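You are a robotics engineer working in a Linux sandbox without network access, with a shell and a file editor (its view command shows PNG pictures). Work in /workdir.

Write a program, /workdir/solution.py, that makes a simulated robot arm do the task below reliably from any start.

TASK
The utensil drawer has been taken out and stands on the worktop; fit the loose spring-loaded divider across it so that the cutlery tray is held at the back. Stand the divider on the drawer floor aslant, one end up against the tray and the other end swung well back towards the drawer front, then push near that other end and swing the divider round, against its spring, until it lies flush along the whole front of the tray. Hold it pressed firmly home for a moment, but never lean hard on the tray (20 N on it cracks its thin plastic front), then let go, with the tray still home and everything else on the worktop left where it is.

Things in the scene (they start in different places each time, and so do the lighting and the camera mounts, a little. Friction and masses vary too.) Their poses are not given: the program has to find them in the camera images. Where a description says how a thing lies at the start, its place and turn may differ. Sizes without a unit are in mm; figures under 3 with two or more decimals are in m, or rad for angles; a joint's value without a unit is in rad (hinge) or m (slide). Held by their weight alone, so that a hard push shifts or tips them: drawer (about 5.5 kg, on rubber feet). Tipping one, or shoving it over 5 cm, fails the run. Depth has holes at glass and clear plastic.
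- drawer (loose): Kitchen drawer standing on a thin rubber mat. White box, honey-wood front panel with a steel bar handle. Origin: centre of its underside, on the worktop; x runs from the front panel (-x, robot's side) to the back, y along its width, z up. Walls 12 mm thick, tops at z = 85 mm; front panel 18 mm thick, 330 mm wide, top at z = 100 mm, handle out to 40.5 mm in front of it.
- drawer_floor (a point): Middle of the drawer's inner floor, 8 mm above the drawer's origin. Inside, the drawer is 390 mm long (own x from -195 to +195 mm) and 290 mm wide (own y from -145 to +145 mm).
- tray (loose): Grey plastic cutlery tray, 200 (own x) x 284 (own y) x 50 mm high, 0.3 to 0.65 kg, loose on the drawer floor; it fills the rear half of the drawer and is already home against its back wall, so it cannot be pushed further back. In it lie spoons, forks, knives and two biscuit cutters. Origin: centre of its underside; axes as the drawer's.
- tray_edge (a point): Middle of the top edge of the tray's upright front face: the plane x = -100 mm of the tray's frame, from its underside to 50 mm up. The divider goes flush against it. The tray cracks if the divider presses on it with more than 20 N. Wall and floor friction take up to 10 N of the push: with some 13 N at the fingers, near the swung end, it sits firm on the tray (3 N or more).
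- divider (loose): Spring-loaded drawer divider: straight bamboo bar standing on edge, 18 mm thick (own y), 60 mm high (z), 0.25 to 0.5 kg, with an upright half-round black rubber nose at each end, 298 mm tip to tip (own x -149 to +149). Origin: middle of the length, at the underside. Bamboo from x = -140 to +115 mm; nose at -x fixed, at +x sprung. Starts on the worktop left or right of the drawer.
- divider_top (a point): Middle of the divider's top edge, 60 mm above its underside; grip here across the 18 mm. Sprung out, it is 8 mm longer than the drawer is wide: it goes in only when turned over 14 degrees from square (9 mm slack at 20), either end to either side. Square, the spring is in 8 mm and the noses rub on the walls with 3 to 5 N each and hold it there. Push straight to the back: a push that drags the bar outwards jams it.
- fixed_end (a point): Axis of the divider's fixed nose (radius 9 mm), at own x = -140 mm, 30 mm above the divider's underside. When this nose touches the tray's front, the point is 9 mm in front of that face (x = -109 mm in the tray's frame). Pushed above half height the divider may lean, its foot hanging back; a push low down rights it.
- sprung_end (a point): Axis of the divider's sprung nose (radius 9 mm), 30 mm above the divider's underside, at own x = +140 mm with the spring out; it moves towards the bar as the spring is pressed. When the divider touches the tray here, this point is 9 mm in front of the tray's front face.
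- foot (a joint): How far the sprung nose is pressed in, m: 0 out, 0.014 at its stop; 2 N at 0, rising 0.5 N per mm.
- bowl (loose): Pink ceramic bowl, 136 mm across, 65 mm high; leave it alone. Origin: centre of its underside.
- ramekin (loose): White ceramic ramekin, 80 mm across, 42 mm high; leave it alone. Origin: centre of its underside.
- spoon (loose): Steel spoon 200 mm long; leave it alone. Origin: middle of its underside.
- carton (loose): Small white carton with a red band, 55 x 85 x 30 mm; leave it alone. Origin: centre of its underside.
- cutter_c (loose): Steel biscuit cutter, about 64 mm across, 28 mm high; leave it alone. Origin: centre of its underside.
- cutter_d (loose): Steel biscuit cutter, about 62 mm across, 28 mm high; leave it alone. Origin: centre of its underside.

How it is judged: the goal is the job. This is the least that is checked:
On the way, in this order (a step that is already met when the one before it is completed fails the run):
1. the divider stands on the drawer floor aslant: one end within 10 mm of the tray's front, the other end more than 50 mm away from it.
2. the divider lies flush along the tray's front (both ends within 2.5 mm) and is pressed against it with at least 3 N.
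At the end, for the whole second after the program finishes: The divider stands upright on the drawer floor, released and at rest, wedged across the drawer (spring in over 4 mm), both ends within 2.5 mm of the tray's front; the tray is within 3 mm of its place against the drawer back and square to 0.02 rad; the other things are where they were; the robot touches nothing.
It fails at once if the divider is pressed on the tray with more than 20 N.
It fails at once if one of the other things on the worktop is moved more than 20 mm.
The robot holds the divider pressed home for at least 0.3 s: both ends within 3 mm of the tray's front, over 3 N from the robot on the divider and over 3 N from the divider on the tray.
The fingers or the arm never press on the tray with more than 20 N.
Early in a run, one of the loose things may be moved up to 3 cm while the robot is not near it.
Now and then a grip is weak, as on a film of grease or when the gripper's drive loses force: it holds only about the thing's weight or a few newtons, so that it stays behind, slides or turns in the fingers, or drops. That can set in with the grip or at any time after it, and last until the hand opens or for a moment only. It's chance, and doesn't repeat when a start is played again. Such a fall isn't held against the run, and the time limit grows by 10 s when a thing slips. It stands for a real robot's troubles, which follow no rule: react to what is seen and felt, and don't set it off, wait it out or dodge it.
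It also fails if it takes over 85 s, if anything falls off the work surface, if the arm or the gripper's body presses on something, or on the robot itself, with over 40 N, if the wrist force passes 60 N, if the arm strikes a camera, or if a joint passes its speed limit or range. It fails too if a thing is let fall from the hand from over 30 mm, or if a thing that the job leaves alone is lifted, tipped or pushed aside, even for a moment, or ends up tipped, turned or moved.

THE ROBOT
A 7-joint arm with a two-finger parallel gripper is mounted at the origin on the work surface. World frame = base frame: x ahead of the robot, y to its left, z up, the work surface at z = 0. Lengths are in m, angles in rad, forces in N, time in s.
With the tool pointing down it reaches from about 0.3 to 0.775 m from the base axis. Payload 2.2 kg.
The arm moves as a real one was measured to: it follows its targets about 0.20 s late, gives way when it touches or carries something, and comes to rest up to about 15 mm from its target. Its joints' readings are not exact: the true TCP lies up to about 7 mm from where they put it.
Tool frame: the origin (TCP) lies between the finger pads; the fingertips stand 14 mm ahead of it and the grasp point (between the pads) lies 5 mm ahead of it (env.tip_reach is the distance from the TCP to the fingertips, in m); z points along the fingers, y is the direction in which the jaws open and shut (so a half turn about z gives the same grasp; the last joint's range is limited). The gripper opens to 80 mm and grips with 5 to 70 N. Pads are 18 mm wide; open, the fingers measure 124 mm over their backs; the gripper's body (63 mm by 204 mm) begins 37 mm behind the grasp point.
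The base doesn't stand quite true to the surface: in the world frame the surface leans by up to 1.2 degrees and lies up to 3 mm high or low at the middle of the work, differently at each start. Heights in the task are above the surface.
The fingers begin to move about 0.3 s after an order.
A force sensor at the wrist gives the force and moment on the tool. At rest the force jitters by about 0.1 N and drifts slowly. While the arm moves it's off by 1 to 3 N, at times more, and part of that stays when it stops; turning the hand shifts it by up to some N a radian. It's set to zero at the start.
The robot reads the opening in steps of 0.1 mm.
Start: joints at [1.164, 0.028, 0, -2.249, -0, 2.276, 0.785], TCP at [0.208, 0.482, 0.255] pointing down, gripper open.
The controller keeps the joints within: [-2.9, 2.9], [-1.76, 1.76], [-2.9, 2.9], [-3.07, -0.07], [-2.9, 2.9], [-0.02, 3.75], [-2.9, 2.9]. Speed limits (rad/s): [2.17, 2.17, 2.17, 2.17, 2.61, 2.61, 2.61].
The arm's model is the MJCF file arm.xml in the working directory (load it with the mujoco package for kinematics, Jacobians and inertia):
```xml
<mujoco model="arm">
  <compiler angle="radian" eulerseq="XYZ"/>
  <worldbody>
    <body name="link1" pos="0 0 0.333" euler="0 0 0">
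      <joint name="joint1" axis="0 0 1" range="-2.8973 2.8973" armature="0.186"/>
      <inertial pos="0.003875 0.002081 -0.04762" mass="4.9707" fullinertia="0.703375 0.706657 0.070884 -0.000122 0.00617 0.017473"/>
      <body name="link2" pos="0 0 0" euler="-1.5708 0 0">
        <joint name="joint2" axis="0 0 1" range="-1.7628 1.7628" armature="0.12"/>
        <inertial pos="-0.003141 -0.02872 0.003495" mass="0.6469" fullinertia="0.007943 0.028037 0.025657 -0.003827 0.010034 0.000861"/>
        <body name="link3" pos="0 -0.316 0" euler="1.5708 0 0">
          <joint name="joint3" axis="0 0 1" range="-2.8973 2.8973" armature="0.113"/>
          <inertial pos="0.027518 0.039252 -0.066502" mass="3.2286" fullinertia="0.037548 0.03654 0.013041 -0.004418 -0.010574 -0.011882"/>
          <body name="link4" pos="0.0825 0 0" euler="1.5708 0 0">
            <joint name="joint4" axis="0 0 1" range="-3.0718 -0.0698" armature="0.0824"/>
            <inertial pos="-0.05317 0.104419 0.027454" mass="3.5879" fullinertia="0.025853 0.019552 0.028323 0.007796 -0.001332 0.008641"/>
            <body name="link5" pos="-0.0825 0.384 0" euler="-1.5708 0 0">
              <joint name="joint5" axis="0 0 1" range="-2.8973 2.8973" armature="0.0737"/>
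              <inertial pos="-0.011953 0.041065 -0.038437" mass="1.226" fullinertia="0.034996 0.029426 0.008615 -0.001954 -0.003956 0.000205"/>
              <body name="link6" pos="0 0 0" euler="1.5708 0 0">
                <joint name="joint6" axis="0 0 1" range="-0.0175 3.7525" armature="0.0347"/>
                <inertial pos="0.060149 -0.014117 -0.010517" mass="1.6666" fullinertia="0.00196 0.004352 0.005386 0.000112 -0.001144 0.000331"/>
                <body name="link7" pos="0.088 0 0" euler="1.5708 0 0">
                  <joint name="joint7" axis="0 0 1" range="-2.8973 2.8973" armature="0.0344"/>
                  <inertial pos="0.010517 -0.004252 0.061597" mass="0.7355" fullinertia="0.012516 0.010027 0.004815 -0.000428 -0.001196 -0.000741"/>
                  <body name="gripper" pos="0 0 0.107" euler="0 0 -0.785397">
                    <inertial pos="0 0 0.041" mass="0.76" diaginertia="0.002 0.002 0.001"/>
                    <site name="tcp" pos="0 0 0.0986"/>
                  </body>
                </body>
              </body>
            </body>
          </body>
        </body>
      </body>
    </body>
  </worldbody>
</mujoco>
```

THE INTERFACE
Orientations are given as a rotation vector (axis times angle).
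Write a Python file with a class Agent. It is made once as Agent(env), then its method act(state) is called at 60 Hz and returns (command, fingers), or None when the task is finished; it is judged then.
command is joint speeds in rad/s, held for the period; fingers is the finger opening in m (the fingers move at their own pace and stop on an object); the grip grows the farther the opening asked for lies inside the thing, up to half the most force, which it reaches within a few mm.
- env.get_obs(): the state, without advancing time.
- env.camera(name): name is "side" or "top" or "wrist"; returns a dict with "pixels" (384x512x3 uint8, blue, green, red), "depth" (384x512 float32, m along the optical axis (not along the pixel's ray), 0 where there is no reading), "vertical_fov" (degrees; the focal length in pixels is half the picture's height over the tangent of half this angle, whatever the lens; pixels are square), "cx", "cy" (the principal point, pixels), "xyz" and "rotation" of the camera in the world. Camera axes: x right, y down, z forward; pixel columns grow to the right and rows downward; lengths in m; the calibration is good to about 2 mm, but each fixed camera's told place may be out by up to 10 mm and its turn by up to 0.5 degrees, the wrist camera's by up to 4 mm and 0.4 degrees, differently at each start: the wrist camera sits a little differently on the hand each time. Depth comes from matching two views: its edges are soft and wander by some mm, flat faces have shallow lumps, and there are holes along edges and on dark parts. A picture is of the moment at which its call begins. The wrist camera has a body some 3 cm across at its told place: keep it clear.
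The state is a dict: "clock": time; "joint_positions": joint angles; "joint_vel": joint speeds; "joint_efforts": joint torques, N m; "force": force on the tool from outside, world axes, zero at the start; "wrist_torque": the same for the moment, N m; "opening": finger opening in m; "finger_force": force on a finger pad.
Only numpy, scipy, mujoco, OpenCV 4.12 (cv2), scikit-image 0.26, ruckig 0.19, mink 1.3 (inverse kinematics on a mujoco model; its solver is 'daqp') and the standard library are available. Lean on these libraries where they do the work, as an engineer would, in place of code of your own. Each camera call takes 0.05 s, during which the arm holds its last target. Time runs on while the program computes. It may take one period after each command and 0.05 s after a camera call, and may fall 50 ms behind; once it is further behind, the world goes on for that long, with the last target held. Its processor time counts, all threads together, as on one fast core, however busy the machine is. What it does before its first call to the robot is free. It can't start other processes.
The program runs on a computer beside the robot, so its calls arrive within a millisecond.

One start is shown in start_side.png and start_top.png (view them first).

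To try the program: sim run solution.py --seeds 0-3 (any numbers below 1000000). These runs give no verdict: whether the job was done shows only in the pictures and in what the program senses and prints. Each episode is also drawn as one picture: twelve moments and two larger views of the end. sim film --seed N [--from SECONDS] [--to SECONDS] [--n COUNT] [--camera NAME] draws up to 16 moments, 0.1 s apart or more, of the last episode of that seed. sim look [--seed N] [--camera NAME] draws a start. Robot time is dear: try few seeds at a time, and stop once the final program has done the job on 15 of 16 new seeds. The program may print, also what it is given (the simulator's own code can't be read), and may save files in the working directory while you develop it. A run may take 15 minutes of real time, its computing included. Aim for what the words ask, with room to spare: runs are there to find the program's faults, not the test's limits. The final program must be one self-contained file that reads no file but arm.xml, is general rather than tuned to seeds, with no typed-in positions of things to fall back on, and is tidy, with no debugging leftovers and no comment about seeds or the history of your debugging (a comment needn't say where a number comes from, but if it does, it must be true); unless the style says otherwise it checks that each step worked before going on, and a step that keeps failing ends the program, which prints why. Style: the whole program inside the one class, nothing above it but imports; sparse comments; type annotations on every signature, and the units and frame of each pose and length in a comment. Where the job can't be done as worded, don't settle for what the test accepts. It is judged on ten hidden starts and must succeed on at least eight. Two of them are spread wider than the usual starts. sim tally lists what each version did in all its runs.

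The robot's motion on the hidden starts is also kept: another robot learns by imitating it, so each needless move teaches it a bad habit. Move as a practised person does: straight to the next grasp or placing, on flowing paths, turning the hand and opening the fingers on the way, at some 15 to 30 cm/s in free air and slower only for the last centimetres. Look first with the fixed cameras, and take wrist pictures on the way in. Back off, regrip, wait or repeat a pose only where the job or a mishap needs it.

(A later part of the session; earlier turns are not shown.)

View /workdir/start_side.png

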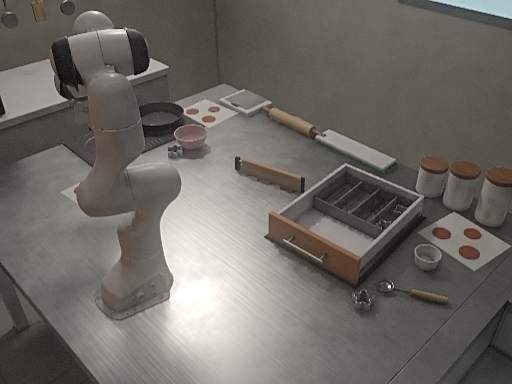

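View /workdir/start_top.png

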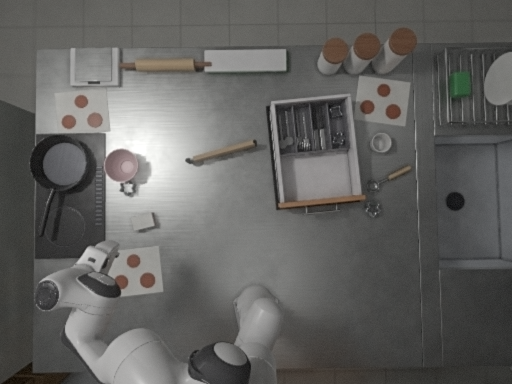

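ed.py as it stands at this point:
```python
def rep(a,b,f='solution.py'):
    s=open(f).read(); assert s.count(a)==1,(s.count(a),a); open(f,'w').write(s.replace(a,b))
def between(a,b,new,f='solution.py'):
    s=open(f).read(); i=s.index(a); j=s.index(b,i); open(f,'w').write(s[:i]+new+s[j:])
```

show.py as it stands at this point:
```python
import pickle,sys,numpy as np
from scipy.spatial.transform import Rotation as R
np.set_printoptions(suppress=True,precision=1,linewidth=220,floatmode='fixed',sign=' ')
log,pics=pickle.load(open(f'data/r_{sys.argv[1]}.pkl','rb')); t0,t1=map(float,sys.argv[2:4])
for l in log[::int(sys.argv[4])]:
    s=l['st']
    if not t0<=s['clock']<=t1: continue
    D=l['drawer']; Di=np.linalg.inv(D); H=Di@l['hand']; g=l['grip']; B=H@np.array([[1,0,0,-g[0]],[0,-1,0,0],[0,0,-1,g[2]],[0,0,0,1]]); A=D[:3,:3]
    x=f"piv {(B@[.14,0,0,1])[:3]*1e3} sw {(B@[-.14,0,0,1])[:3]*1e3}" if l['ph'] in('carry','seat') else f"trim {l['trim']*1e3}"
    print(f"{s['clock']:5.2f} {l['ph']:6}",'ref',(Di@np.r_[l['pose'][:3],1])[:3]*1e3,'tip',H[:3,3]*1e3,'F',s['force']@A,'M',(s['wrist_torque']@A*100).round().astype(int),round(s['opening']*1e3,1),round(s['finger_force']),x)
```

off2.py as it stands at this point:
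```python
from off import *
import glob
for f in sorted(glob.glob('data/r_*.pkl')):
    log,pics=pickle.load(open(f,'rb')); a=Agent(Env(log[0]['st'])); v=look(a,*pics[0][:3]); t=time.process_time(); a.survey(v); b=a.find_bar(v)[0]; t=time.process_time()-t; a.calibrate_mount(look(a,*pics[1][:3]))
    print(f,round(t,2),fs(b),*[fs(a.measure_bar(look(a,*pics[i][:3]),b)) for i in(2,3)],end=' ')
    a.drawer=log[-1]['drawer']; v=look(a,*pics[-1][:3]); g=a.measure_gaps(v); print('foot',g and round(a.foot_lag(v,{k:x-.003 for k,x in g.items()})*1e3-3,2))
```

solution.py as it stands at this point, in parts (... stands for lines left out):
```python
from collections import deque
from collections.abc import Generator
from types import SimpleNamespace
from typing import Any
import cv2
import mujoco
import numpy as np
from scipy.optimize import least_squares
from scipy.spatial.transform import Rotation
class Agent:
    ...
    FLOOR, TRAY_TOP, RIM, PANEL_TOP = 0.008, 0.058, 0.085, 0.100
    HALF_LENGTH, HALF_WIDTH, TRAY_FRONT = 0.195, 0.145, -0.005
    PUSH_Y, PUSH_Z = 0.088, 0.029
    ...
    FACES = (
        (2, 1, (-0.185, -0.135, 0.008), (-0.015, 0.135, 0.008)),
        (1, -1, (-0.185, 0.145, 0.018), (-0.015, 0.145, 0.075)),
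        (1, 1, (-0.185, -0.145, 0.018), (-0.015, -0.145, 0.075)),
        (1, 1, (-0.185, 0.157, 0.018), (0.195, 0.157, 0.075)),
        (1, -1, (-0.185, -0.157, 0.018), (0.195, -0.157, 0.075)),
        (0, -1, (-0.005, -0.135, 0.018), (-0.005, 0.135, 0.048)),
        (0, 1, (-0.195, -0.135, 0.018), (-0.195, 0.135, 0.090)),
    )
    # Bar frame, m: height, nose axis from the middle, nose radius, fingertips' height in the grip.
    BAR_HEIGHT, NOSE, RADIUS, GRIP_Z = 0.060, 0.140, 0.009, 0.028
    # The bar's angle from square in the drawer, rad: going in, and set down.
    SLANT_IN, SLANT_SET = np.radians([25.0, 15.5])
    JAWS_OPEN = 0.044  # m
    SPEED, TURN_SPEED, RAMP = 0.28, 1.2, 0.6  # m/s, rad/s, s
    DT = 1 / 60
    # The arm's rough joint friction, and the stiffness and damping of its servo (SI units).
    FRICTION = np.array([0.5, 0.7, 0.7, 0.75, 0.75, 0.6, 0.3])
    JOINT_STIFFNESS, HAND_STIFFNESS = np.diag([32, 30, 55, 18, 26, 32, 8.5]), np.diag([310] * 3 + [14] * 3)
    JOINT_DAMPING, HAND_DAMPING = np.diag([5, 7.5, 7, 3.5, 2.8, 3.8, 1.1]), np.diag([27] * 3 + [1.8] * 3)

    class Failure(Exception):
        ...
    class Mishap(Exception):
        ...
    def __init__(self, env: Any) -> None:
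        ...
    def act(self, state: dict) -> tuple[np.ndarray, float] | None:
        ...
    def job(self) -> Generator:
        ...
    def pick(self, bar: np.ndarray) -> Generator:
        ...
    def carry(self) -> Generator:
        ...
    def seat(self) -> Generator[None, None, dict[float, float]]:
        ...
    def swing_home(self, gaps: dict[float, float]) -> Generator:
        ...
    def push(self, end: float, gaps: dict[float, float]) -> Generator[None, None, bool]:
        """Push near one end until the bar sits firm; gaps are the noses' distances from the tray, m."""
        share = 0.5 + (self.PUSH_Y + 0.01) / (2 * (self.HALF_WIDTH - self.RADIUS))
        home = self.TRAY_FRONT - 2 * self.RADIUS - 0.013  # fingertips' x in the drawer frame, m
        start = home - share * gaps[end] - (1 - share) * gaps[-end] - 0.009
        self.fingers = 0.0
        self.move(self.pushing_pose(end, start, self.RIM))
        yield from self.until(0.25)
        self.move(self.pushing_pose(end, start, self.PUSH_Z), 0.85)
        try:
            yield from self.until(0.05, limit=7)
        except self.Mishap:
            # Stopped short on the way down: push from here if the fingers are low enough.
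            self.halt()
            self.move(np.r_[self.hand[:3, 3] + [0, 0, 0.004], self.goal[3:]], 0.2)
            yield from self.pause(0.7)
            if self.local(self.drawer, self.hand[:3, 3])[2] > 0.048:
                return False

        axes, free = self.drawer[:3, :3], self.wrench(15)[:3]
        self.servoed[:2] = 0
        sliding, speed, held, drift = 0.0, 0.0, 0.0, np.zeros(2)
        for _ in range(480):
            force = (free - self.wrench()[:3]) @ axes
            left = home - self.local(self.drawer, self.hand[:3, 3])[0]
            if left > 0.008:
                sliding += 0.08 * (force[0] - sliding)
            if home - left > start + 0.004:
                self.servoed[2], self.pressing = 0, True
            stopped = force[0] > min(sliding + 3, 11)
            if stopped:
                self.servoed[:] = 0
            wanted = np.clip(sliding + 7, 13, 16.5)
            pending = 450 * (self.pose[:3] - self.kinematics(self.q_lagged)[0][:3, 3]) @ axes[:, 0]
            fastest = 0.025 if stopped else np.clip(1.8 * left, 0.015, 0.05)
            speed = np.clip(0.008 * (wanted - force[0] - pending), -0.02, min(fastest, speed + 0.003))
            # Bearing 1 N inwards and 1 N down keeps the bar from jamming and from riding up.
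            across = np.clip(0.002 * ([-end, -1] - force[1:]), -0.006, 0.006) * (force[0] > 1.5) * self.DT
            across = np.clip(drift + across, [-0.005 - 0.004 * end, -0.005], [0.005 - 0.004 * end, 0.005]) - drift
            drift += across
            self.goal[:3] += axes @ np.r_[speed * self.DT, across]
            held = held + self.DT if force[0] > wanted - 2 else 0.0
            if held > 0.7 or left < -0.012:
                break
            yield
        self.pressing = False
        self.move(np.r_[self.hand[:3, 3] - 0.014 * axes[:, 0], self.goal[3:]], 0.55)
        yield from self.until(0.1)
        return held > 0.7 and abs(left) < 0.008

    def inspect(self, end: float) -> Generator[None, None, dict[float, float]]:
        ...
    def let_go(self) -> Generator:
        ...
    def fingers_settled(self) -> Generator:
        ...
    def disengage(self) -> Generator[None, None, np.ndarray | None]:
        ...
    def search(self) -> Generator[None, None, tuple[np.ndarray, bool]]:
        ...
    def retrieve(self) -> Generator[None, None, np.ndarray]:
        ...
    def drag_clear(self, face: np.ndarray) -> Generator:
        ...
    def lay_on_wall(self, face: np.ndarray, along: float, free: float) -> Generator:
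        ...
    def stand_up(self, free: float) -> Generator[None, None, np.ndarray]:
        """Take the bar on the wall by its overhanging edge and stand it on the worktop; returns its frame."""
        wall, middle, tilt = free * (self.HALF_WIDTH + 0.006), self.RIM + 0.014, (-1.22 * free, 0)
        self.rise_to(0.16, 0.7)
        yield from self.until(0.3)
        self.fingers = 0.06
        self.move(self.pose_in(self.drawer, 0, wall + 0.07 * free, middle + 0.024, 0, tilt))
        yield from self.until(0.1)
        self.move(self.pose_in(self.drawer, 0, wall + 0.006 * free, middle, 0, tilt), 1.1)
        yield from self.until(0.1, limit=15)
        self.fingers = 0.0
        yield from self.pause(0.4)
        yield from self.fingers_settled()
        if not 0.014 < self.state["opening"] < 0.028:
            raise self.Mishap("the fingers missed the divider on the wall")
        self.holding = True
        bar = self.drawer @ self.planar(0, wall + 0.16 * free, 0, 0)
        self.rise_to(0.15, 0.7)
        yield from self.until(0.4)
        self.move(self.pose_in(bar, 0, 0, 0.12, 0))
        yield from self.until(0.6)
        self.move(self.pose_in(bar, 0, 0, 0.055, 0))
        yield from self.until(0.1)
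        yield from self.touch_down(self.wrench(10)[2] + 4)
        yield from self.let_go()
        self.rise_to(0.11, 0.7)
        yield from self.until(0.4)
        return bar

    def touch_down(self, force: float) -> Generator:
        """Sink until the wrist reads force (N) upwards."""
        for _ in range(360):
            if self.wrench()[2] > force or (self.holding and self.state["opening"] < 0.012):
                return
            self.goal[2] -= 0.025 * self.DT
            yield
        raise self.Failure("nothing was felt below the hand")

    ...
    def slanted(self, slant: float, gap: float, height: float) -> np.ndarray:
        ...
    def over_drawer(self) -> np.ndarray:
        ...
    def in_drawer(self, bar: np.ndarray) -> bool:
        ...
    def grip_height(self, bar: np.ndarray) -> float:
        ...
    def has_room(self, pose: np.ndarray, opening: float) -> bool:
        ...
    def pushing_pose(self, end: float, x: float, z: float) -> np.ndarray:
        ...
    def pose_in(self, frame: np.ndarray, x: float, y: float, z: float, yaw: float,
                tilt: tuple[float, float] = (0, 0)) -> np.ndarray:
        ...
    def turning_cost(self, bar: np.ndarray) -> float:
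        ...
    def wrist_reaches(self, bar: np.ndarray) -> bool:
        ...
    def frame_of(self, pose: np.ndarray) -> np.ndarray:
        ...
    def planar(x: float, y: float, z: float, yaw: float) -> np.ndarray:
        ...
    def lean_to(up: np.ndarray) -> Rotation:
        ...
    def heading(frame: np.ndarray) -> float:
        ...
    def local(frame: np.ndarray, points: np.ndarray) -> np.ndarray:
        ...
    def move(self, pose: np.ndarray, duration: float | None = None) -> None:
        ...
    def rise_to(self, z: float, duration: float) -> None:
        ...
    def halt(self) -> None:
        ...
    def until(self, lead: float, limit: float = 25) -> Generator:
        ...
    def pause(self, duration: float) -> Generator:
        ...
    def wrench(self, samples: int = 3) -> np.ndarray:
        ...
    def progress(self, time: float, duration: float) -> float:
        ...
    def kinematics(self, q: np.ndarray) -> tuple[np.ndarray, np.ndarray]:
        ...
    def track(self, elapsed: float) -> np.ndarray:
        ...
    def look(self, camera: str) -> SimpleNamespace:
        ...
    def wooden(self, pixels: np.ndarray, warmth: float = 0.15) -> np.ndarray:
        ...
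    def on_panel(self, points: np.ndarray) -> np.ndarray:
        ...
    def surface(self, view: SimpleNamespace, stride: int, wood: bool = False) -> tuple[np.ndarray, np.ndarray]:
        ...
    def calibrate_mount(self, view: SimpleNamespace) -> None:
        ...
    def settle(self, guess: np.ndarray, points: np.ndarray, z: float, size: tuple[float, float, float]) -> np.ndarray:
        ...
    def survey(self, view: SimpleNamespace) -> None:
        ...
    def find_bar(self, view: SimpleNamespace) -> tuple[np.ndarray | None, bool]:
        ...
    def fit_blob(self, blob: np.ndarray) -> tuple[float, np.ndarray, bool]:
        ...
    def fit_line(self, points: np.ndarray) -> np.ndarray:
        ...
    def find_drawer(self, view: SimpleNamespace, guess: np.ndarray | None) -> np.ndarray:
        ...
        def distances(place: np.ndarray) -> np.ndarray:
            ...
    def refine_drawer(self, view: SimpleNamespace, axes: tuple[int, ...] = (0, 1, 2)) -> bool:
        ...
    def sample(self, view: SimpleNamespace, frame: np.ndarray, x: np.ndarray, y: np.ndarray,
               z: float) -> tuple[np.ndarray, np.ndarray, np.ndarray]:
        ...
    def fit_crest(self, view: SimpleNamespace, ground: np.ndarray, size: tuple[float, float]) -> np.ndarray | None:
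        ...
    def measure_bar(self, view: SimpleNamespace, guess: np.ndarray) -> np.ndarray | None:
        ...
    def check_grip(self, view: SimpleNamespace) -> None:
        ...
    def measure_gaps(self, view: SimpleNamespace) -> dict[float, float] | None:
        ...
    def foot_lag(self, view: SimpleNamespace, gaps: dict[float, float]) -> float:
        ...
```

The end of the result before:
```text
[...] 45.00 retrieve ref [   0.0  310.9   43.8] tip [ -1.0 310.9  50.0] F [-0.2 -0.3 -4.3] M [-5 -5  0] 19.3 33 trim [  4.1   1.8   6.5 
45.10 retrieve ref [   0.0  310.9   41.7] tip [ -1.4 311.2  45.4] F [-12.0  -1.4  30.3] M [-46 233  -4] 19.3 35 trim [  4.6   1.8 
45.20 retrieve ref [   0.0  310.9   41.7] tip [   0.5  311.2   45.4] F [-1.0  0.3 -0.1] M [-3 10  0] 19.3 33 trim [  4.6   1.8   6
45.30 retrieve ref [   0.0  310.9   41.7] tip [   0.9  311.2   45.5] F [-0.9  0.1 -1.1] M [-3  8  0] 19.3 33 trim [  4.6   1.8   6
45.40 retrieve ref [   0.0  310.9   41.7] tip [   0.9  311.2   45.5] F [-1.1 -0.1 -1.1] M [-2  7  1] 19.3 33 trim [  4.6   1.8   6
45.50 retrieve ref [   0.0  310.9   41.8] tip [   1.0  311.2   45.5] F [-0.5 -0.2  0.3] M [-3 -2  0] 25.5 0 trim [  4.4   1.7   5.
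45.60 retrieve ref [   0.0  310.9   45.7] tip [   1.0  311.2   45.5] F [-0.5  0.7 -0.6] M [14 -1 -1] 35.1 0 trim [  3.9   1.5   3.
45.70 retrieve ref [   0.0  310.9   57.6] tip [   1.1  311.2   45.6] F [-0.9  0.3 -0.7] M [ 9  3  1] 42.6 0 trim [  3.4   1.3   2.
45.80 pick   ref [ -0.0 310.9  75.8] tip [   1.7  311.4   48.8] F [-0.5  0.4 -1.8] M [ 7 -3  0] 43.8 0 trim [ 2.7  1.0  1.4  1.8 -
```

```bash
cd /workdir; cat > peaks.py <<'E'
import pickle,glob,sys,itertools,numpy as np
np.set_printoptions(suppress=True,precision=1)
for f in sorted(glob.glob('data/r_*.pkl')):
    log,_=pickle.load(open(f,'rb')); print(f[7:13],end=' ')
    for ph,g in itertools.groupby(log,lambda l:l['ph']):
        l=max(g,key=lambda l:np.linalg.norm(l['st']['force']))
        if np.linalg.norm(l['st']['force'])>6: print(ph,round(l['st']['clock'],1),l['st']['force']@l['drawer'][:3,:3],end=' | ')
    print()
E
python peaks.py
python - <<'E'
from ed import *
between("        wall, middle, tilt =","        if not 0.014 < self.state[\"opening\"] < 0.028",'''        wall, tilt = free * (self.HALF_WIDTH + 0.006), (-1.22 * free, 0)
        self.rise_to(0.16, 0.7)
        yield from self.until(0.3)
        self.fingers = 0.06
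        self.move(self.pose_in(self.drawer, 0, wall + 0.065 * free, self.RIM + 0.03, 0, tilt))
        yield from self.until(0)
        points, normals = self.surface(self.look("wrist"), 2, wood=True)
        points, normals = self.local(self.drawer, points), normals @ self.drawer[:3, :3]
        near = np.all(abs(points - [0, wall, self.RIM + self.RADIUS]) < [0.06, 0.05, 0.025], axis=1)
        edge = points[near & (normals[:, 1] * free > 0.8)]
        if len(edge) < 50:
            raise self.Mishap("the divider has not stayed on the wall")
        # Level with the edge's lower half, both fingers meet the bar at once and cannot shove it off.
        y, z = np.median(edge[:, 1:], axis=0)
        self.move(self.pose_in(self.drawer, 0, y - 0.025 * free, z - 0.003, 0, tilt), 1.1)
        yield from self.until(0, limit=15)
        self.fingers = 0.0
        yield from self.pause(0.4)
        self.servoed[:] = 0
        yield from self.fingers_settled()
        self.servoed[:] = 1
''')
rep("self.pose_in(bar, 0, 0, 0.055, 0))\n        yield from self.until(0.1)","self.pose_in(bar, 0, 0, 0.053, 0))\n        yield from self.until(0.1)")
rep("0.025 * self.DT","0.02 * self.DT"); rep("range(360)","range(480)")
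rep("0.28, 1.2, 0.6","0.28, 1.4, 0.6")
E
(cat solution.py dbg_tail.py inj_tail.py; echo "WHEN={'0.3988':1.1,'0.3961':1.4,'0.3865':2.0,'0.3790':1.6,'0.3884':1.9}") > inj.py; sim run inj.py --seeds 0,1,2,3,5 | grep -v "drawer [TF]"; python peaks.py
```

```text
0.3604 carry 5.6 [ 0.5  0.5 -6.8] | seat 9.6 [-4.4  1.6  4.3] | swing_home 15.0 [-14.1   0.3   3. ] | 
0.3790 carry 4.8 [-0.2  0.8 -6.5] | seat 14.7 [-8.7  2.5  7.5] | swing_home 21.3 [-12.6  -2.2   2.9] | 
0.3865 carry 5.9 [-0.5 -1.9 -7.5] | retrieve 16.1 [-9.6 -2.2 22. ] | pick 26.2 [ 1.7  6.3 24.8] | disengage 26.5 [ 2.2  7.5 25.3] | retrieve 26.9 [4.2 9.6 8.5] | 
0.3884 swing_home 15.1 [-11.7   1.6   8.1] | 
0.3922 carry 6.4 [ 0.5 -0.1 -6. ] | disengage 10.2 [-7.4 -8.5 33.6] | seat 16.8 [-8.3 -4.5 21.9] | swing_home 23.7 [-13.   -3.7   1.3] | 
0.3961 retrieve 24.0 [-9.2 -3.  26.4] | retrieve 45.1 [-12.   -1.4  30.3] | carry 49.0 [-0.6  0.4 -6.2] | seat 53.4 [-7.6  6.8 23. ] | swing_home 60.1 [-13.1  -0.2   3.4] | 
0.3988 carry 12.4 [-2.2  1.9 -5.6] | swing_home 21.6 [-12.5  -1.    1.7] | 
0.4074 carry 6.4 [-0.6  0.9 -6.7] | seat 8.4 [-1.  -1.1 -6.1] | swing_home 15.1 [-12.4   2.1   7.2] | 
0.4183 carry 5.5 [-0.9  0.5 -7.4] | seat 8.9 [ 0.9  1.5 -6.2] | swing_home 14.9 [-13.5  -1.2   6.4] | 
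0.4307 swing_home 16.4 [-12.9  -1.    5.4] | 
seed 0: ran (42.03 s, 0.14 s of it while the program computed)
  peaks (forces smoothed over 0.04 s; joint_speed as a share of its limit): {'wrist_N': 12.91, 'joint_speed': 0.71}
  printed:
    0.00 find [ 522.5 -108.7    1.9] [-62.09, 0.36, 1.23] False
    3.06 bar None tipz 0.178
    3.62 bar [ 516.5 -119.8    3. ] [118.35, -0.65, -0.24] tipz 0.141
    5.26 inject at 6.6583
    Mishap: the divider slipped out of the fingers.
    9.14 find [470.9 -49.   23.7] [-78.51, -0.41, 1.15] True
    25.74 bar [533.9 -49.4   6.4] [-7.69, -0.93, 0.83] tipz 0.12
    32.99 gaps -1.0 {-1.0: 75.1, 1.0: 1.3}
    40.61 gaps -1.0 {-1.0: 0.8, 1.0: 0.4}
    The divider is home.
    data/r_0.3988.pkl
seed 1: ran (25.52 s)
  peaks (forces smoothed over 0.04 s; joint_speed as a share of its limit): {'wrist_N': 12.49, 'joint_speed': 0.69}
  printed:
    0.00 find [523.1 222.3  -5.5] [-17.23, -0.18, -0.02] False
    1.47 bar [550.7 209.8   1.8] [-17.1, 0.15, 0.56] tipz 0.184
    2.03 bar [550.6 208.    2. ] [-16.02, 0.01, 0.4] tipz 0.139
    3.67 inject at 5.3667
    Mishap: the divider slipped out of the fingers.
    7.80 find [471.   -4.3   0.6] [-10.66, 0.02, -0.47] False
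    8.93 bar [482.8  -1.8   2.8] [-10.34, 0.02, -0.34] tipz 0.229
    9.48 bar [483.3   1.    3.4] [-10.38, 0.02, -0.2] tipz 0.146
    16.40 gaps 1.0 {-1.0: 0.2, 1.0: 75.8}
    24.17 gaps 1.0 {-1.0: -0.1, 1.0: -0.0}
    The divider is home.
    data/r_0.3961.pkl
seed 2: ran (42.33 s, 0.12 s of it while the program computed)
  peaks (forces smoothed over 0.04 s; joint_speed as a share of its limit): {'wrist_N': 13.74, 'joint_speed': 0.7}
  printed:
    0.00 find [ 591.9 -249.5    2.8] [37.36, -0.28, 0.83] False
    3.35 bar [ 594.  -257.3    1.8] [37.18, -1.16, -0.03] tipz 0.179
    3.92 bar [ 593.3 -258.4   -0.1] [37.19, -1.07, -0.18] tipz 0.143
    5.55 inject at 7.85
    Mishap: the divider is slipping out of the fingers.
    10.42 find [481.  122.2  93. ] [29.11, 0.5, -11.07] True
    24.93 bar None tipz 0.11
    25.90 bar [ 472.9 -107.4    2.3] [-7.29, -1.11, 0.32] tipz 0.183
    33.13 gaps 1.0 {-1.0: -0.2, 1.0: 74.4}
    40.92 gaps 1.0 {-1.0: 0.5, 1.0: 0.5}
    The divider is home.
    data/r_0.3865.pkl
seed 3: ran (44.23 s, 0.07 s of it while the program computed)
  peaks (forces smoothed over 0.04 s; joint_speed as a share of its limit): {'wrist_N': 13.49, 'joint_speed': 0.7}
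  printed:
    0.00 find [572.5 165.7  -0.4] [39.24, -0.12, -0.79] False
    1.97 bar [587.5 158.9   5.5] [39.93, -1.98, 0.53] tipz 0.183
    2.53 bar [587.  155.4   4.7] [39.64, -1.95, 0.33] tipz 0.142
    4.17 inject at 6.0667
    Mishap: the divider is slipping out of the fingers.
    8.72 find None False
    9.67 find None False
    11.68 find [442.9 114.3  18.2] [61.72, -1.79, -0.04] True
    27.68 bar [491.5 117.4   2.3] [2.19, -2.03, 0.55] tipz 0.119
    34.95 gaps 1.0 {-1.0: -0.2, 1.0: 74.5}
    42.82 gaps 1.0 {-1.0: 0.5, 1.0: 0.2}
    The divider is home.
    data/r_0.3790.pkl
seed 5: ran (43.61 s, 0.16 s of it while the program computed)
  peaks (forces smoothed over 0.04 s; joint_speed as a share of its limit): {'wrist_N': 13.91, 'joint_speed': 0.68}
  printed:
    0.00 find [562.6 266.5  -7. ] [50.77, -0.38, 1.5] False
    1.88 bar [573.3 274.6   9.3] [51.49, -1.04, 1.28] tipz 0.178
    2.44 bar [573.7 271.8   8. ] [51.49, -1.41, 0.87] tipz 0.14
    4.08 inject at 6.2749999999999995
    Mishap: the divider is slipping out of the fingers.
    9.11 find None False
    10.07 find None False
    12.57 find [449.8  88.6  19.5] [32.43, -1.1, 1.17] True
    27.66 bar [525.7  57.5   4.4] [-3.23, -0.98, 0.91] tipz 0.111
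    34.74 gaps -1.0 {-1.0: 76.3, 1.0: 1.8}
    42.21 gaps -1.0 {-1.0: 0.6, 1.0: 0.5}
    The divider is home.
    data/r_0.3884.pkl
seed 0 drawn, picture: /workdir/pics/film_36_0.png
seed 1 drawn, picture: /workdir/pics/film_36_1.png
seed 2 drawn, picture: /workdir/pics/film_36_2.png
seed 3 drawn, picture: /workdir/pics/film_36_3.png
seed 5 drawn, picture: /workdir/pics/film_36_5.png
5 run
0.3604 carry 5.6 [ 0.5  0.5 -6.8] | seat 9.6 [-4.4  1.6  4.3] | swing_home 15.0 [-14.1   0.3   3. ] | 
0.3790 carry 4.6 [-0.2 -0.  -6.4] | retrieve 26.1 [-6.9 -0.8 18.5] | carry 29.8 [ 0.   0.  -7.4] | seat 34.1 [-9.   3.5 25.6] | swing_home 40.9 [-13.4   2.6   1.9] | 
0.3865 carry 5.9 [-0.4 -1.5 -7.1] | retrieve 16.1 [-7.  -1.2 15. ] | carry 27.9 [-1.2 -0.3 -6.6] | seat 32.3 [-6.7 -3.5  7.5] | swing_home 38.3 [-12.9  -1.5   7. ] | 
0.3884 retrieve 23.7 [-0.9  0.7 -6.7] | swing_home 39.6 [-11.5   1.6   8. ] | 
0.3922 carry 6.4 [ 0.5 -0.1 -6. ] | disengage 10.2 [-7.4 -8.5 33.6] | seat 16.8 [-8.3 -4.5 21.9] | swing_home 23.7 [-13.   -3.7   1.3] | 
0.3961 carry 5.2 [-0.7  1.3 -6. ] | carry 11.5 [ 0.2 -0.1 -6.1] | seat 15.6 [-7.1  5.2 18.4] | swing_home 22.2 [-12.9   1.3   1.9] | 
0.3988 retrieve 12.9 [-0.4 -0.4 -6.2] | carry 29.6 [-1.6  1.2 -6.2] | seat 32.2 [-7.  -4.  19.2] | swing_home 38.7 [-12.4  -1.    1.9] | 
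0.4074 carry 6.4 [-0.6  0.9 -6.7] | seat 8.4 [-1.  -1.1 -6.1] | swing_home 15.1 [-12.4   2.1   7.2] | 
0.4183 carry 5.5 [-0.9  0.5 -7.4] | seat 8.9 [ 0.9  1.5 -6.2] | swing_home 14.9 [-13.5  -1.2   6.4] | 
0.4307 swing_home 16.4 [-12.9  -1.    5.4] |
```

```bash
cd /workdir; python show.py 0.3884 36.6 41 8 | cut -c1-170; python show.py 0.3865 37.2 39.4 8 | cut -c1-170;  python show.py 0.3790 38.5 41.2 10 | cut -c1-170
```

```text
36.71 swing_home ref [-110.6  -88.0   29.0] tip [-111.3  -88.7   33.8] F [-0.2 -0.4 -0.8] M [44 28 -2] 0.4 0 trim [ 0.1 -1.5  3.8 -3.7 -7.1  3.6]
36.84 swing_home ref [-107.6  -88.0   29.0] tip [-111.7  -89.0   32.0] F [-0.3 -0.2 -0.1] M [43 30 -1] 0.4 0 trim [ 0.1 -1.5  3.2 -3.5 -6.7  4.0]
36.98 swing_home ref [-101.6  -88.0   29.0] tip [-109.0  -88.7   31.7] F [-0.0  0.3  0.2] M [42 28 -1] 0.4 0 trim [ 0.1 -1.5  1.6 -3.7 -5.2  4.4]
37.11 swing_home ref [-95.0 -88.0  29.0] tip [-103.7  -88.1   29.6] F [ 0.1 -0.2 -0.4] M [ 44  29   0] 0.4 0 trim [ 0.1 -1.5  1.1 -3.7 -3.1  4.3]
37.24 swing_home ref [-88.3 -88.0  29.0] tip [-98.2 -88.2  28.5] F [-1.2  0.5  1.4] M [50 43 -4] 0.4 1 trim [ 0.1 -1.5  1.1 -4.3 -2.4  4.4]
37.38 swing_home ref [-81.6 -88.0  29.0] tip [-93.9 -88.1  28.9] F [-1.3  0.1 -0.7] M [ 44  60 -10] 0.4 1 trim [ 0.1 -1.5  1.1 -4.8 -1.1  5.1]
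37.51 swing_home ref [-75.0 -87.7  28.7] tip [-90.6 -88.2  28.9] F [-1.5 -0.4 -0.3] M [ 44  66 -13] 0.4 1 trim [ 0.1 -1.5  1.1 -5.6 -1.0  6.7]
37.64 swing_home ref [-68.3 -87.6  28.3] tip [-85.7 -88.3  28.9] F [-1.8 -0.6 -0.8] M [ 39  68 -15] 0.4 1 trim [ 0.1 -1.5  1.1 -6.0 -1.2  8.3]
37.77 swing_home ref [-61.8 -87.3  27.9] tip [-80.1 -88.4  28.7] F [-2.9 -0.2  0.0] M [ 38  75 -18] 0.4 1 trim [ 0.1 -1.5  1.1 -5.8 -0.9  9.5]
37.91 swing_home ref [-55.5 -87.2  27.6] tip [-74.5 -88.5  28.7] F [-2.4 -0.3 -0.2] M [ 35  77 -20] 0.4 1 trim [ 0.1 -1.5  1.1 -5.7 -0.8 10.5]
38.04 swing_home ref [-48.9 -86.9  27.3] tip [-68.7 -88.7  28.6] F [-2.9 -0.4 -0.4] M [ 33  80 -23] 0.4 1 trim [ 0.1 -1.5  1.1 -5.5 -1.0 11.5]
38.17 swing_home ref [-42.8 -86.7  27.0] tip [-62.5 -88.8  28.5] F [-3.0 -0.7 -0.6] M [ 28  81 -23] 0.4 1 trim [ 0.1 -1.5  1.1 -5.1 -1.0 12.2]
38.31 swing_home ref [-37.3 -86.8  26.7] tip [-56.5 -89.0  28.4] F [-2.1 -1.1 -0.5] M [ 27  80 -24] 0.4 1 trim [ 0.1 -1.5  1.1 -4.5 -0.9 12.8]
38.44 swing_home ref [-33.2 -86.8  26.4] tip [-50.7 -89.2  28.4] F [-2.3 -0.9 -0.0] M [ 25  77 -23] 0.4 1 trim [ 0.1 -1.5  1.1 -4.0 -0.7 13.2]
38.58 swing_home ref [-30.3 -86.9  26.1] tip [-45.8 -89.4  28.3] F [-2.2 -1.7 -0.1] M [ 24  75 -22] 0.4 1 trim [ 0.1 -1.5  1.1 -3.5 -0.3 13.4]
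38.71 swing_home ref [-28.3 -86.9  25.9] tip [-42.0 -89.6  28.3] F [-2.3 -1.0 -0.2] M [ 24  74 -21] 0.4 1 trim [ 0.1 -1.5  1.1 -2.9  0.2 13.4]
38.84 swing_home ref [-26.3 -86.9  25.7] tip [-39.3 -89.7  28.2] F [-2.5 -1.2 -0.1] M [ 22  73 -20] 0.4 1 trim [ 0.1 -1.5  1.1 -2.5  0.7 13.3]
38.98 swing_home ref [-24.3 -86.9  25.8] tip [-38.2 -89.8  28.1] F [-5.0  0.2  2.8] M [ 27 115 -35] 0.4 3 trim [ 0.1 -1.5  1.1 -2.4  0.7 13.5]
39.11 swing_home ref [-22.0 -86.6  26.3] tip [-37.9 -89.8  28.1] F [-5.0 -0.5  2.2] M [ 20 118 -38] 0.4 3 trim [ 0.1 -1.5  1.1 -2.5  0.5 13.8]
39.24 swing_home ref [-20.0 -86.5  26.5] tip [-37.0 -89.8  28.3] F [-4.4 -0.7  0.8] M [ 19 111 -36] 0.4 2 trim [ 0.1 -1.5  1.1 -2.5  0.5 13.8]
39.38 swing_home ref [-17.5 -86.4  26.8] tip [-36.1 -89.8  28.1] F [-7.1  0.4  3.7] M [ 20 157 -50] 0.4 4 trim [ 0.1 -1.5  1.1 -2.5  0.5 13.8]
39.51 swing_home ref [-14.8 -86.0  27.6] tip [-36.0 -89.8  28.1] F [-9.9  0.7  5.9] M [ 15 194 -65] 0.4 5 trim [ 0.1 -1.5  1.1 -2.5  0.5 13.8]
39.64 swing_home ref [-14.2 -85.4  28.4] tip [-35.9 -89.7  28.0] F [-11.6   1.3   7.8] M [ 12 219 -74] 0.4 6 trim [ 0.1 -1.5  1.1 -2.5  0.5 13.8]
39.77 swing_home ref [-13.4 -84.9  29.2] tip [-35.9 -89.7  28.1] F [-11.5   0.8   7.2] M [  7 220 -76] 0.4 6 trim [ 0.1 -1.5  1.1 -2.5  0.5 13.8]
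39.91 swing_home ref [-12.9 -84.4  30.0] tip [-35.9 -89.7  28.1] F [-11.9   0.5   7.0] M [  5 228 -79] 0.4 6 trim [ 0.1 -1.5  1.1 -2.5  0.5 13.8]
40.04 swing_home ref [-12.3 -83.9  30.8] tip [-35.9 -89.7  28.2] F [-12.0   0.2   6.3] M [  3 229 -80] 0.4 6 trim [ 0.1 -1.5  1.1 -2.5  0.5 13.8]
40.17 swing_home ref [-11.8 -83.6  31.6] tip [-35.9 -89.7  28.2] F [-11.9   0.2   5.9] M [  2 232 -82] 0.4 6 trim [ 0.1 -1.5  1.1 -2.5  0.5 13.8]
40.31 swing_home ref [-11.9 -83.5  32.0] tip [-35.9 -89.6  28.3] F [-11.9  -0.2   5.5] M [  1 236 -85] 0.4 6 trim [ 0.1 -1.5  1.1 -2.5  0.5 13.8]
40.44 swing_home ref [-20.8 -84.9  31.1] tip [-35.9 -89.7  28.3] F [-11.1   0.3   4.9] M [ 12 222 -77] 0.4 6 trim [ 0.1 -1.5  1.1 -2.5  0.5 13.8]
40.58 swing_home ref [-38.5 -87.8  29.4] tip [-36.5 -89.8  28.4] F [-3.5 -0.5  0.4] M [ 33  89 -26] 0.4 2 trim [ 0.1 -1.5  1.1 -2.5  0.5 13.8]
40.71 swing_home ref [-49.0 -89.5  28.3] tip [-38.0 -89.6  28.6] F [ 1.0  0.1  0.3] M [ 41  20   2] 0.4 0 trim [ 0.1 -1.5  1.1 -2.5  0.5 13.8]
40.84 swing_home ref [-49.9 -89.7  29.7] tip [-43.0 -89.4  27.7] F [-0.3 -0.7  0.3] M [39 32 -2] 0.4 0 trim [ 1.6 -0.6  1.9 -2.6 -3.3  8.6]
40.98 swing_home ref [-49.9 -89.7  38.6] tip [-45.5 -88.9  28.0] F [ 0.9 -0.6 -0.6] M [ 42  30   0] 0.4 0 trim [ 0.0 -0.6  2.7 -2.3 -3.0  6.1]
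37.28 swing_home ref [-24.8  89.0  27.4] tip [-48.2  94.9  28.4] F [-5.6  2.6  0.1] M [  11  142   56] 0.4 3 trim [  0.7   2.4   1.5  -2.0 -15.3 -19.3]
37.42 swing_home ref [-22.4  89.0  27.3] tip [-44.3  95.2  28.4] F [-6.5  2.9 -0.1] M [  10  139   55] 0.4 3 trim [  0.7   2.4   1.5  -2.7 -15.4 -18.1]
37.55 swing_home ref [-20.4  89.0  27.1] tip [-41.2  95.4  28.4] F [-6.2  2.7  0.0] M [  10  136   53] 0.4 3 trim [  0.7   2.4   1.5  -3.5 -15.4 -16.5]
37.68 swing_home ref [-18.4  89.0  27.1] tip [-38.8  95.5  28.3] F [-5.9  2.5  0.2] M [   9  136   54] 0.4 3 trim [  0.7   2.4   1.5  -4.0 -15.5 -14.5]
37.82 swing_home ref [-16.4  89.0  26.9] tip [-36.5  95.6  28.3] F [-5.4  2.6  0.0] M [   7  133   52] 0.4 3 trim [  0.7   2.4   1.5  -4.5 -15.5 -12.3]
37.95 swing_home ref [-14.4  89.0  27.0] tip [-34.8  95.7  28.2] F [-8.1  1.4  2.3] M [   1  166   63] 0.4 4 trim [  0.7   2.4   1.5  -4.7 -15.7 -10.0]
38.08 swing_home ref [-12.4  89.0  27.7] tip [-34.7  95.8  28.2] F [-9.2  0.3  3.5] M [ -9 180  64] 0.4 4 trim [  0.7   2.4   1.5  -4.7 -17.0  -8.3]
38.22 swing_home ref [-9.9 88.8 28.5] tip [-34.6  95.7  28.2] F [-10.5  -0.2   4.3] M [-10 199  71] 0.4 5 trim [  0.7   2.4   1.5  -4.6 -17.2  -8.1]
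38.35 swing_home ref [-9.5 88.3 29.3] tip [-34.6  95.8  28.1] F [-12.4  -1.3   6.6] M [-18 228  80] 0.4 6 trim [  0.7   2.4   1.5  -4.6 -17.2  -8.1]
38.48 swing_home ref [-8.5 87.9 30.1] tip [-34.6  95.7  28.1] F [-12.2  -0.8   5.6] M [-15 226  80] 0.4 6 trim [  0.7   2.4   1.5  -4.6 -17.2  -8.1]
38.62 swing_home ref [-8.0 87.4 30.9] tip [-34.6  95.7  28.2] F [-12.4  -0.9   5.5] M [-15 235  84] 0.4 6 trim [  0.7   2.4   1.5  -4.6 -17.2  -8.1]
38.75 swing_home ref [-7.4 87.0 31.7] tip [-34.6  95.7  28.2] F [-12.7  -0.6   5.0] M [-13 236  84] 0.4 6 trim [  0.7   2.4   1.5  -4.6 -17.2  -8.1]
38.88 swing_home ref [-6.8 86.7 32.5] tip [-34.5  95.7  28.3] F [-12.9  -0.4   4.8] M [-13 239  85] 0.4 6 trim [  0.7   2.4   1.5  -4.6 -17.2  -8.1]
39.02 swing_home ref [-7.0 86.6 32.9] tip [-34.5  95.6  28.3] F [-12.8  -0.3   4.3] M [-13 242  87] 0.4 6 trim [  0.7   2.4   1.5  -4.6 -17.2  -8.1]
39.15 swing_home ref [-16.8  88.8  31.8] tip [-34.6  95.6  28.3] F [-12.1   0.1   3.7] M [-14 232  83] 0.4 6 trim [  0.7   2.4   1.5  -4.6 -17.2  -8.1]
39.28 swing_home ref [-36.2  93.0  29.7] tip [-35.2  95.8  28.4] F [-3.9  0.1 -0.6] M [-40  97  28] 0.4 2 trim [  0.7   2.4   1.5  -4.6 -17.2  -8.1]
38.50 swing_home ref [-42.5  88.7  28.8] tip [-64.9  93.8  28.1] F [-5.6  1.9  0.9] M [   4  138   54] 0.4 3 trim [ 1.0 -0.3  0.8  0.0 -6.9 -9.6]
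38.67 swing_home ref [-36.2  89.0  28.9] tip [-59.0  94.5  28.0] F [-5.8  2.0  0.7] M [   4  138   55] 0.4 3 trim [  1.0  -0.3   0.8  -0.6  -7.2 -10.4]
38.83 swing_home ref [-30.5  89.0  28.8] tip [-52.8  95.2  28.0] F [-6.0  2.3  0.3] M [  10  136   56] 0.4 3 trim [  1.0  -0.3   0.8  -1.4  -7.4 -10.9]
39.00 swing_home ref [-26.4  89.0  28.8] tip [-46.8  95.7  27.9] F [-5.8  2.2  0.6] M [  11  132   55] 0.4 3 trim [  1.0  -0.3   0.8  -2.5  -7.5 -11.4]
39.17 swing_home ref [-23.8  89.0  28.8] tip [-42.1  95.9  27.9] F [-5.0  2.1  0.4] M [  10  128   53] 0.4 3 trim [  1.0  -0.3   0.8  -3.1  -7.2 -11.6]
39.33 swing_home ref [-21.3  89.0  28.6] tip [-38.7  96.1  27.9] F [-4.8  2.6  0.2] M [  11  127   53] 0.4 2 trim [  1.0  -0.3   0.8  -3.5  -6.9 -11.7]
39.50 swing_home ref [-18.8  89.0  28.7] tip [-36.6  96.2  27.7] F [-7.1  2.9  2.1] M [  29  158   70] 0.4 4 trim [  1.0  -0.3   0.8  -3.9  -6.7 -11.9]
39.67 swing_home ref [-16.3  89.0  29.2] tip [-36.6  96.2  27.8] F [-8.3  2.8  2.3] M [  28  180   77] 0.4 4 trim [  1.0  -0.3   0.8  -4.9  -8.2 -12.8]
39.83 swing_home ref [-12.9  89.0  29.8] tip [-36.5  96.2  27.8] F [-9.5  2.7  2.2] M [  27  199   85] 0.4 5 trim [  1.0  -0.3   0.8  -5.2  -8.8 -13.0]
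40.00 swing_home ref [-10.7  89.0  30.4] tip [-36.4  96.2  27.9] F [-11.0   2.8   2.4] M [  28  228   95] 0.4 5 trim [  1.0  -0.3   0.8  -5.2  -8.8 -13.0]
40.17 swing_home ref [-9.1 89.0 30.9] tip [-36.4  96.2  28.0] F [-11.6   2.6   2.0] M [  26  242  101] 0.4 6 trim [  1.0  -0.3   0.8  -5.2  -8.8 -13.0]
40.33 swing_home ref [-8.0 89.0 31.4] tip [-36.3  96.2  28.0] F [-12.0   2.5   2.0] M [  25  253  107] 0.4 6 trim [  1.0  -0.3   0.8  -5.2  -8.8 -13.0]
40.50 swing_home ref [-7.3 89.0 31.9] tip [-36.3  96.2  28.0] F [-12.5   2.5   1.9] M [  24  261  110] 0.4 6 trim [  1.0  -0.3   0.8  -5.2  -8.8 -13.0]
40.67 swing_home ref [-6.9 89.0 32.3] tip [-36.3  96.2  28.1] F [-12.8   2.4   1.7] M [  23  265  111] 0.4 6 trim [  1.0  -0.3   0.8  -5.2  -8.8 -13.0]
40.83 swing_home ref [-6.5 89.0 32.8] tip [-36.3  96.2  28.1] F [-13.2   2.7   2.0] M [  23  270  112] 0.4 7 trim [  1.0  -0.3   0.8  -5.2  -8.8 -13.0]
41.00 swing_home ref [-11.5  89.8  32.3] tip [-36.3  96.2  28.1] F [-12.9   2.6   2.0] M [  24  266  112] 0.4 6 trim [  1.0  -0.3   0.8  -5.2  -8.8 -13.0]
41.17 swing_home ref [-34.9  93.7  29.8] tip [-36.7  96.3  28.0] F [-6.1  1.9  1.8] M [   8  143   60] 0.4 3 trim [  1.0  -0.3   0.8  -5.2  -8.8 -13.0]
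```

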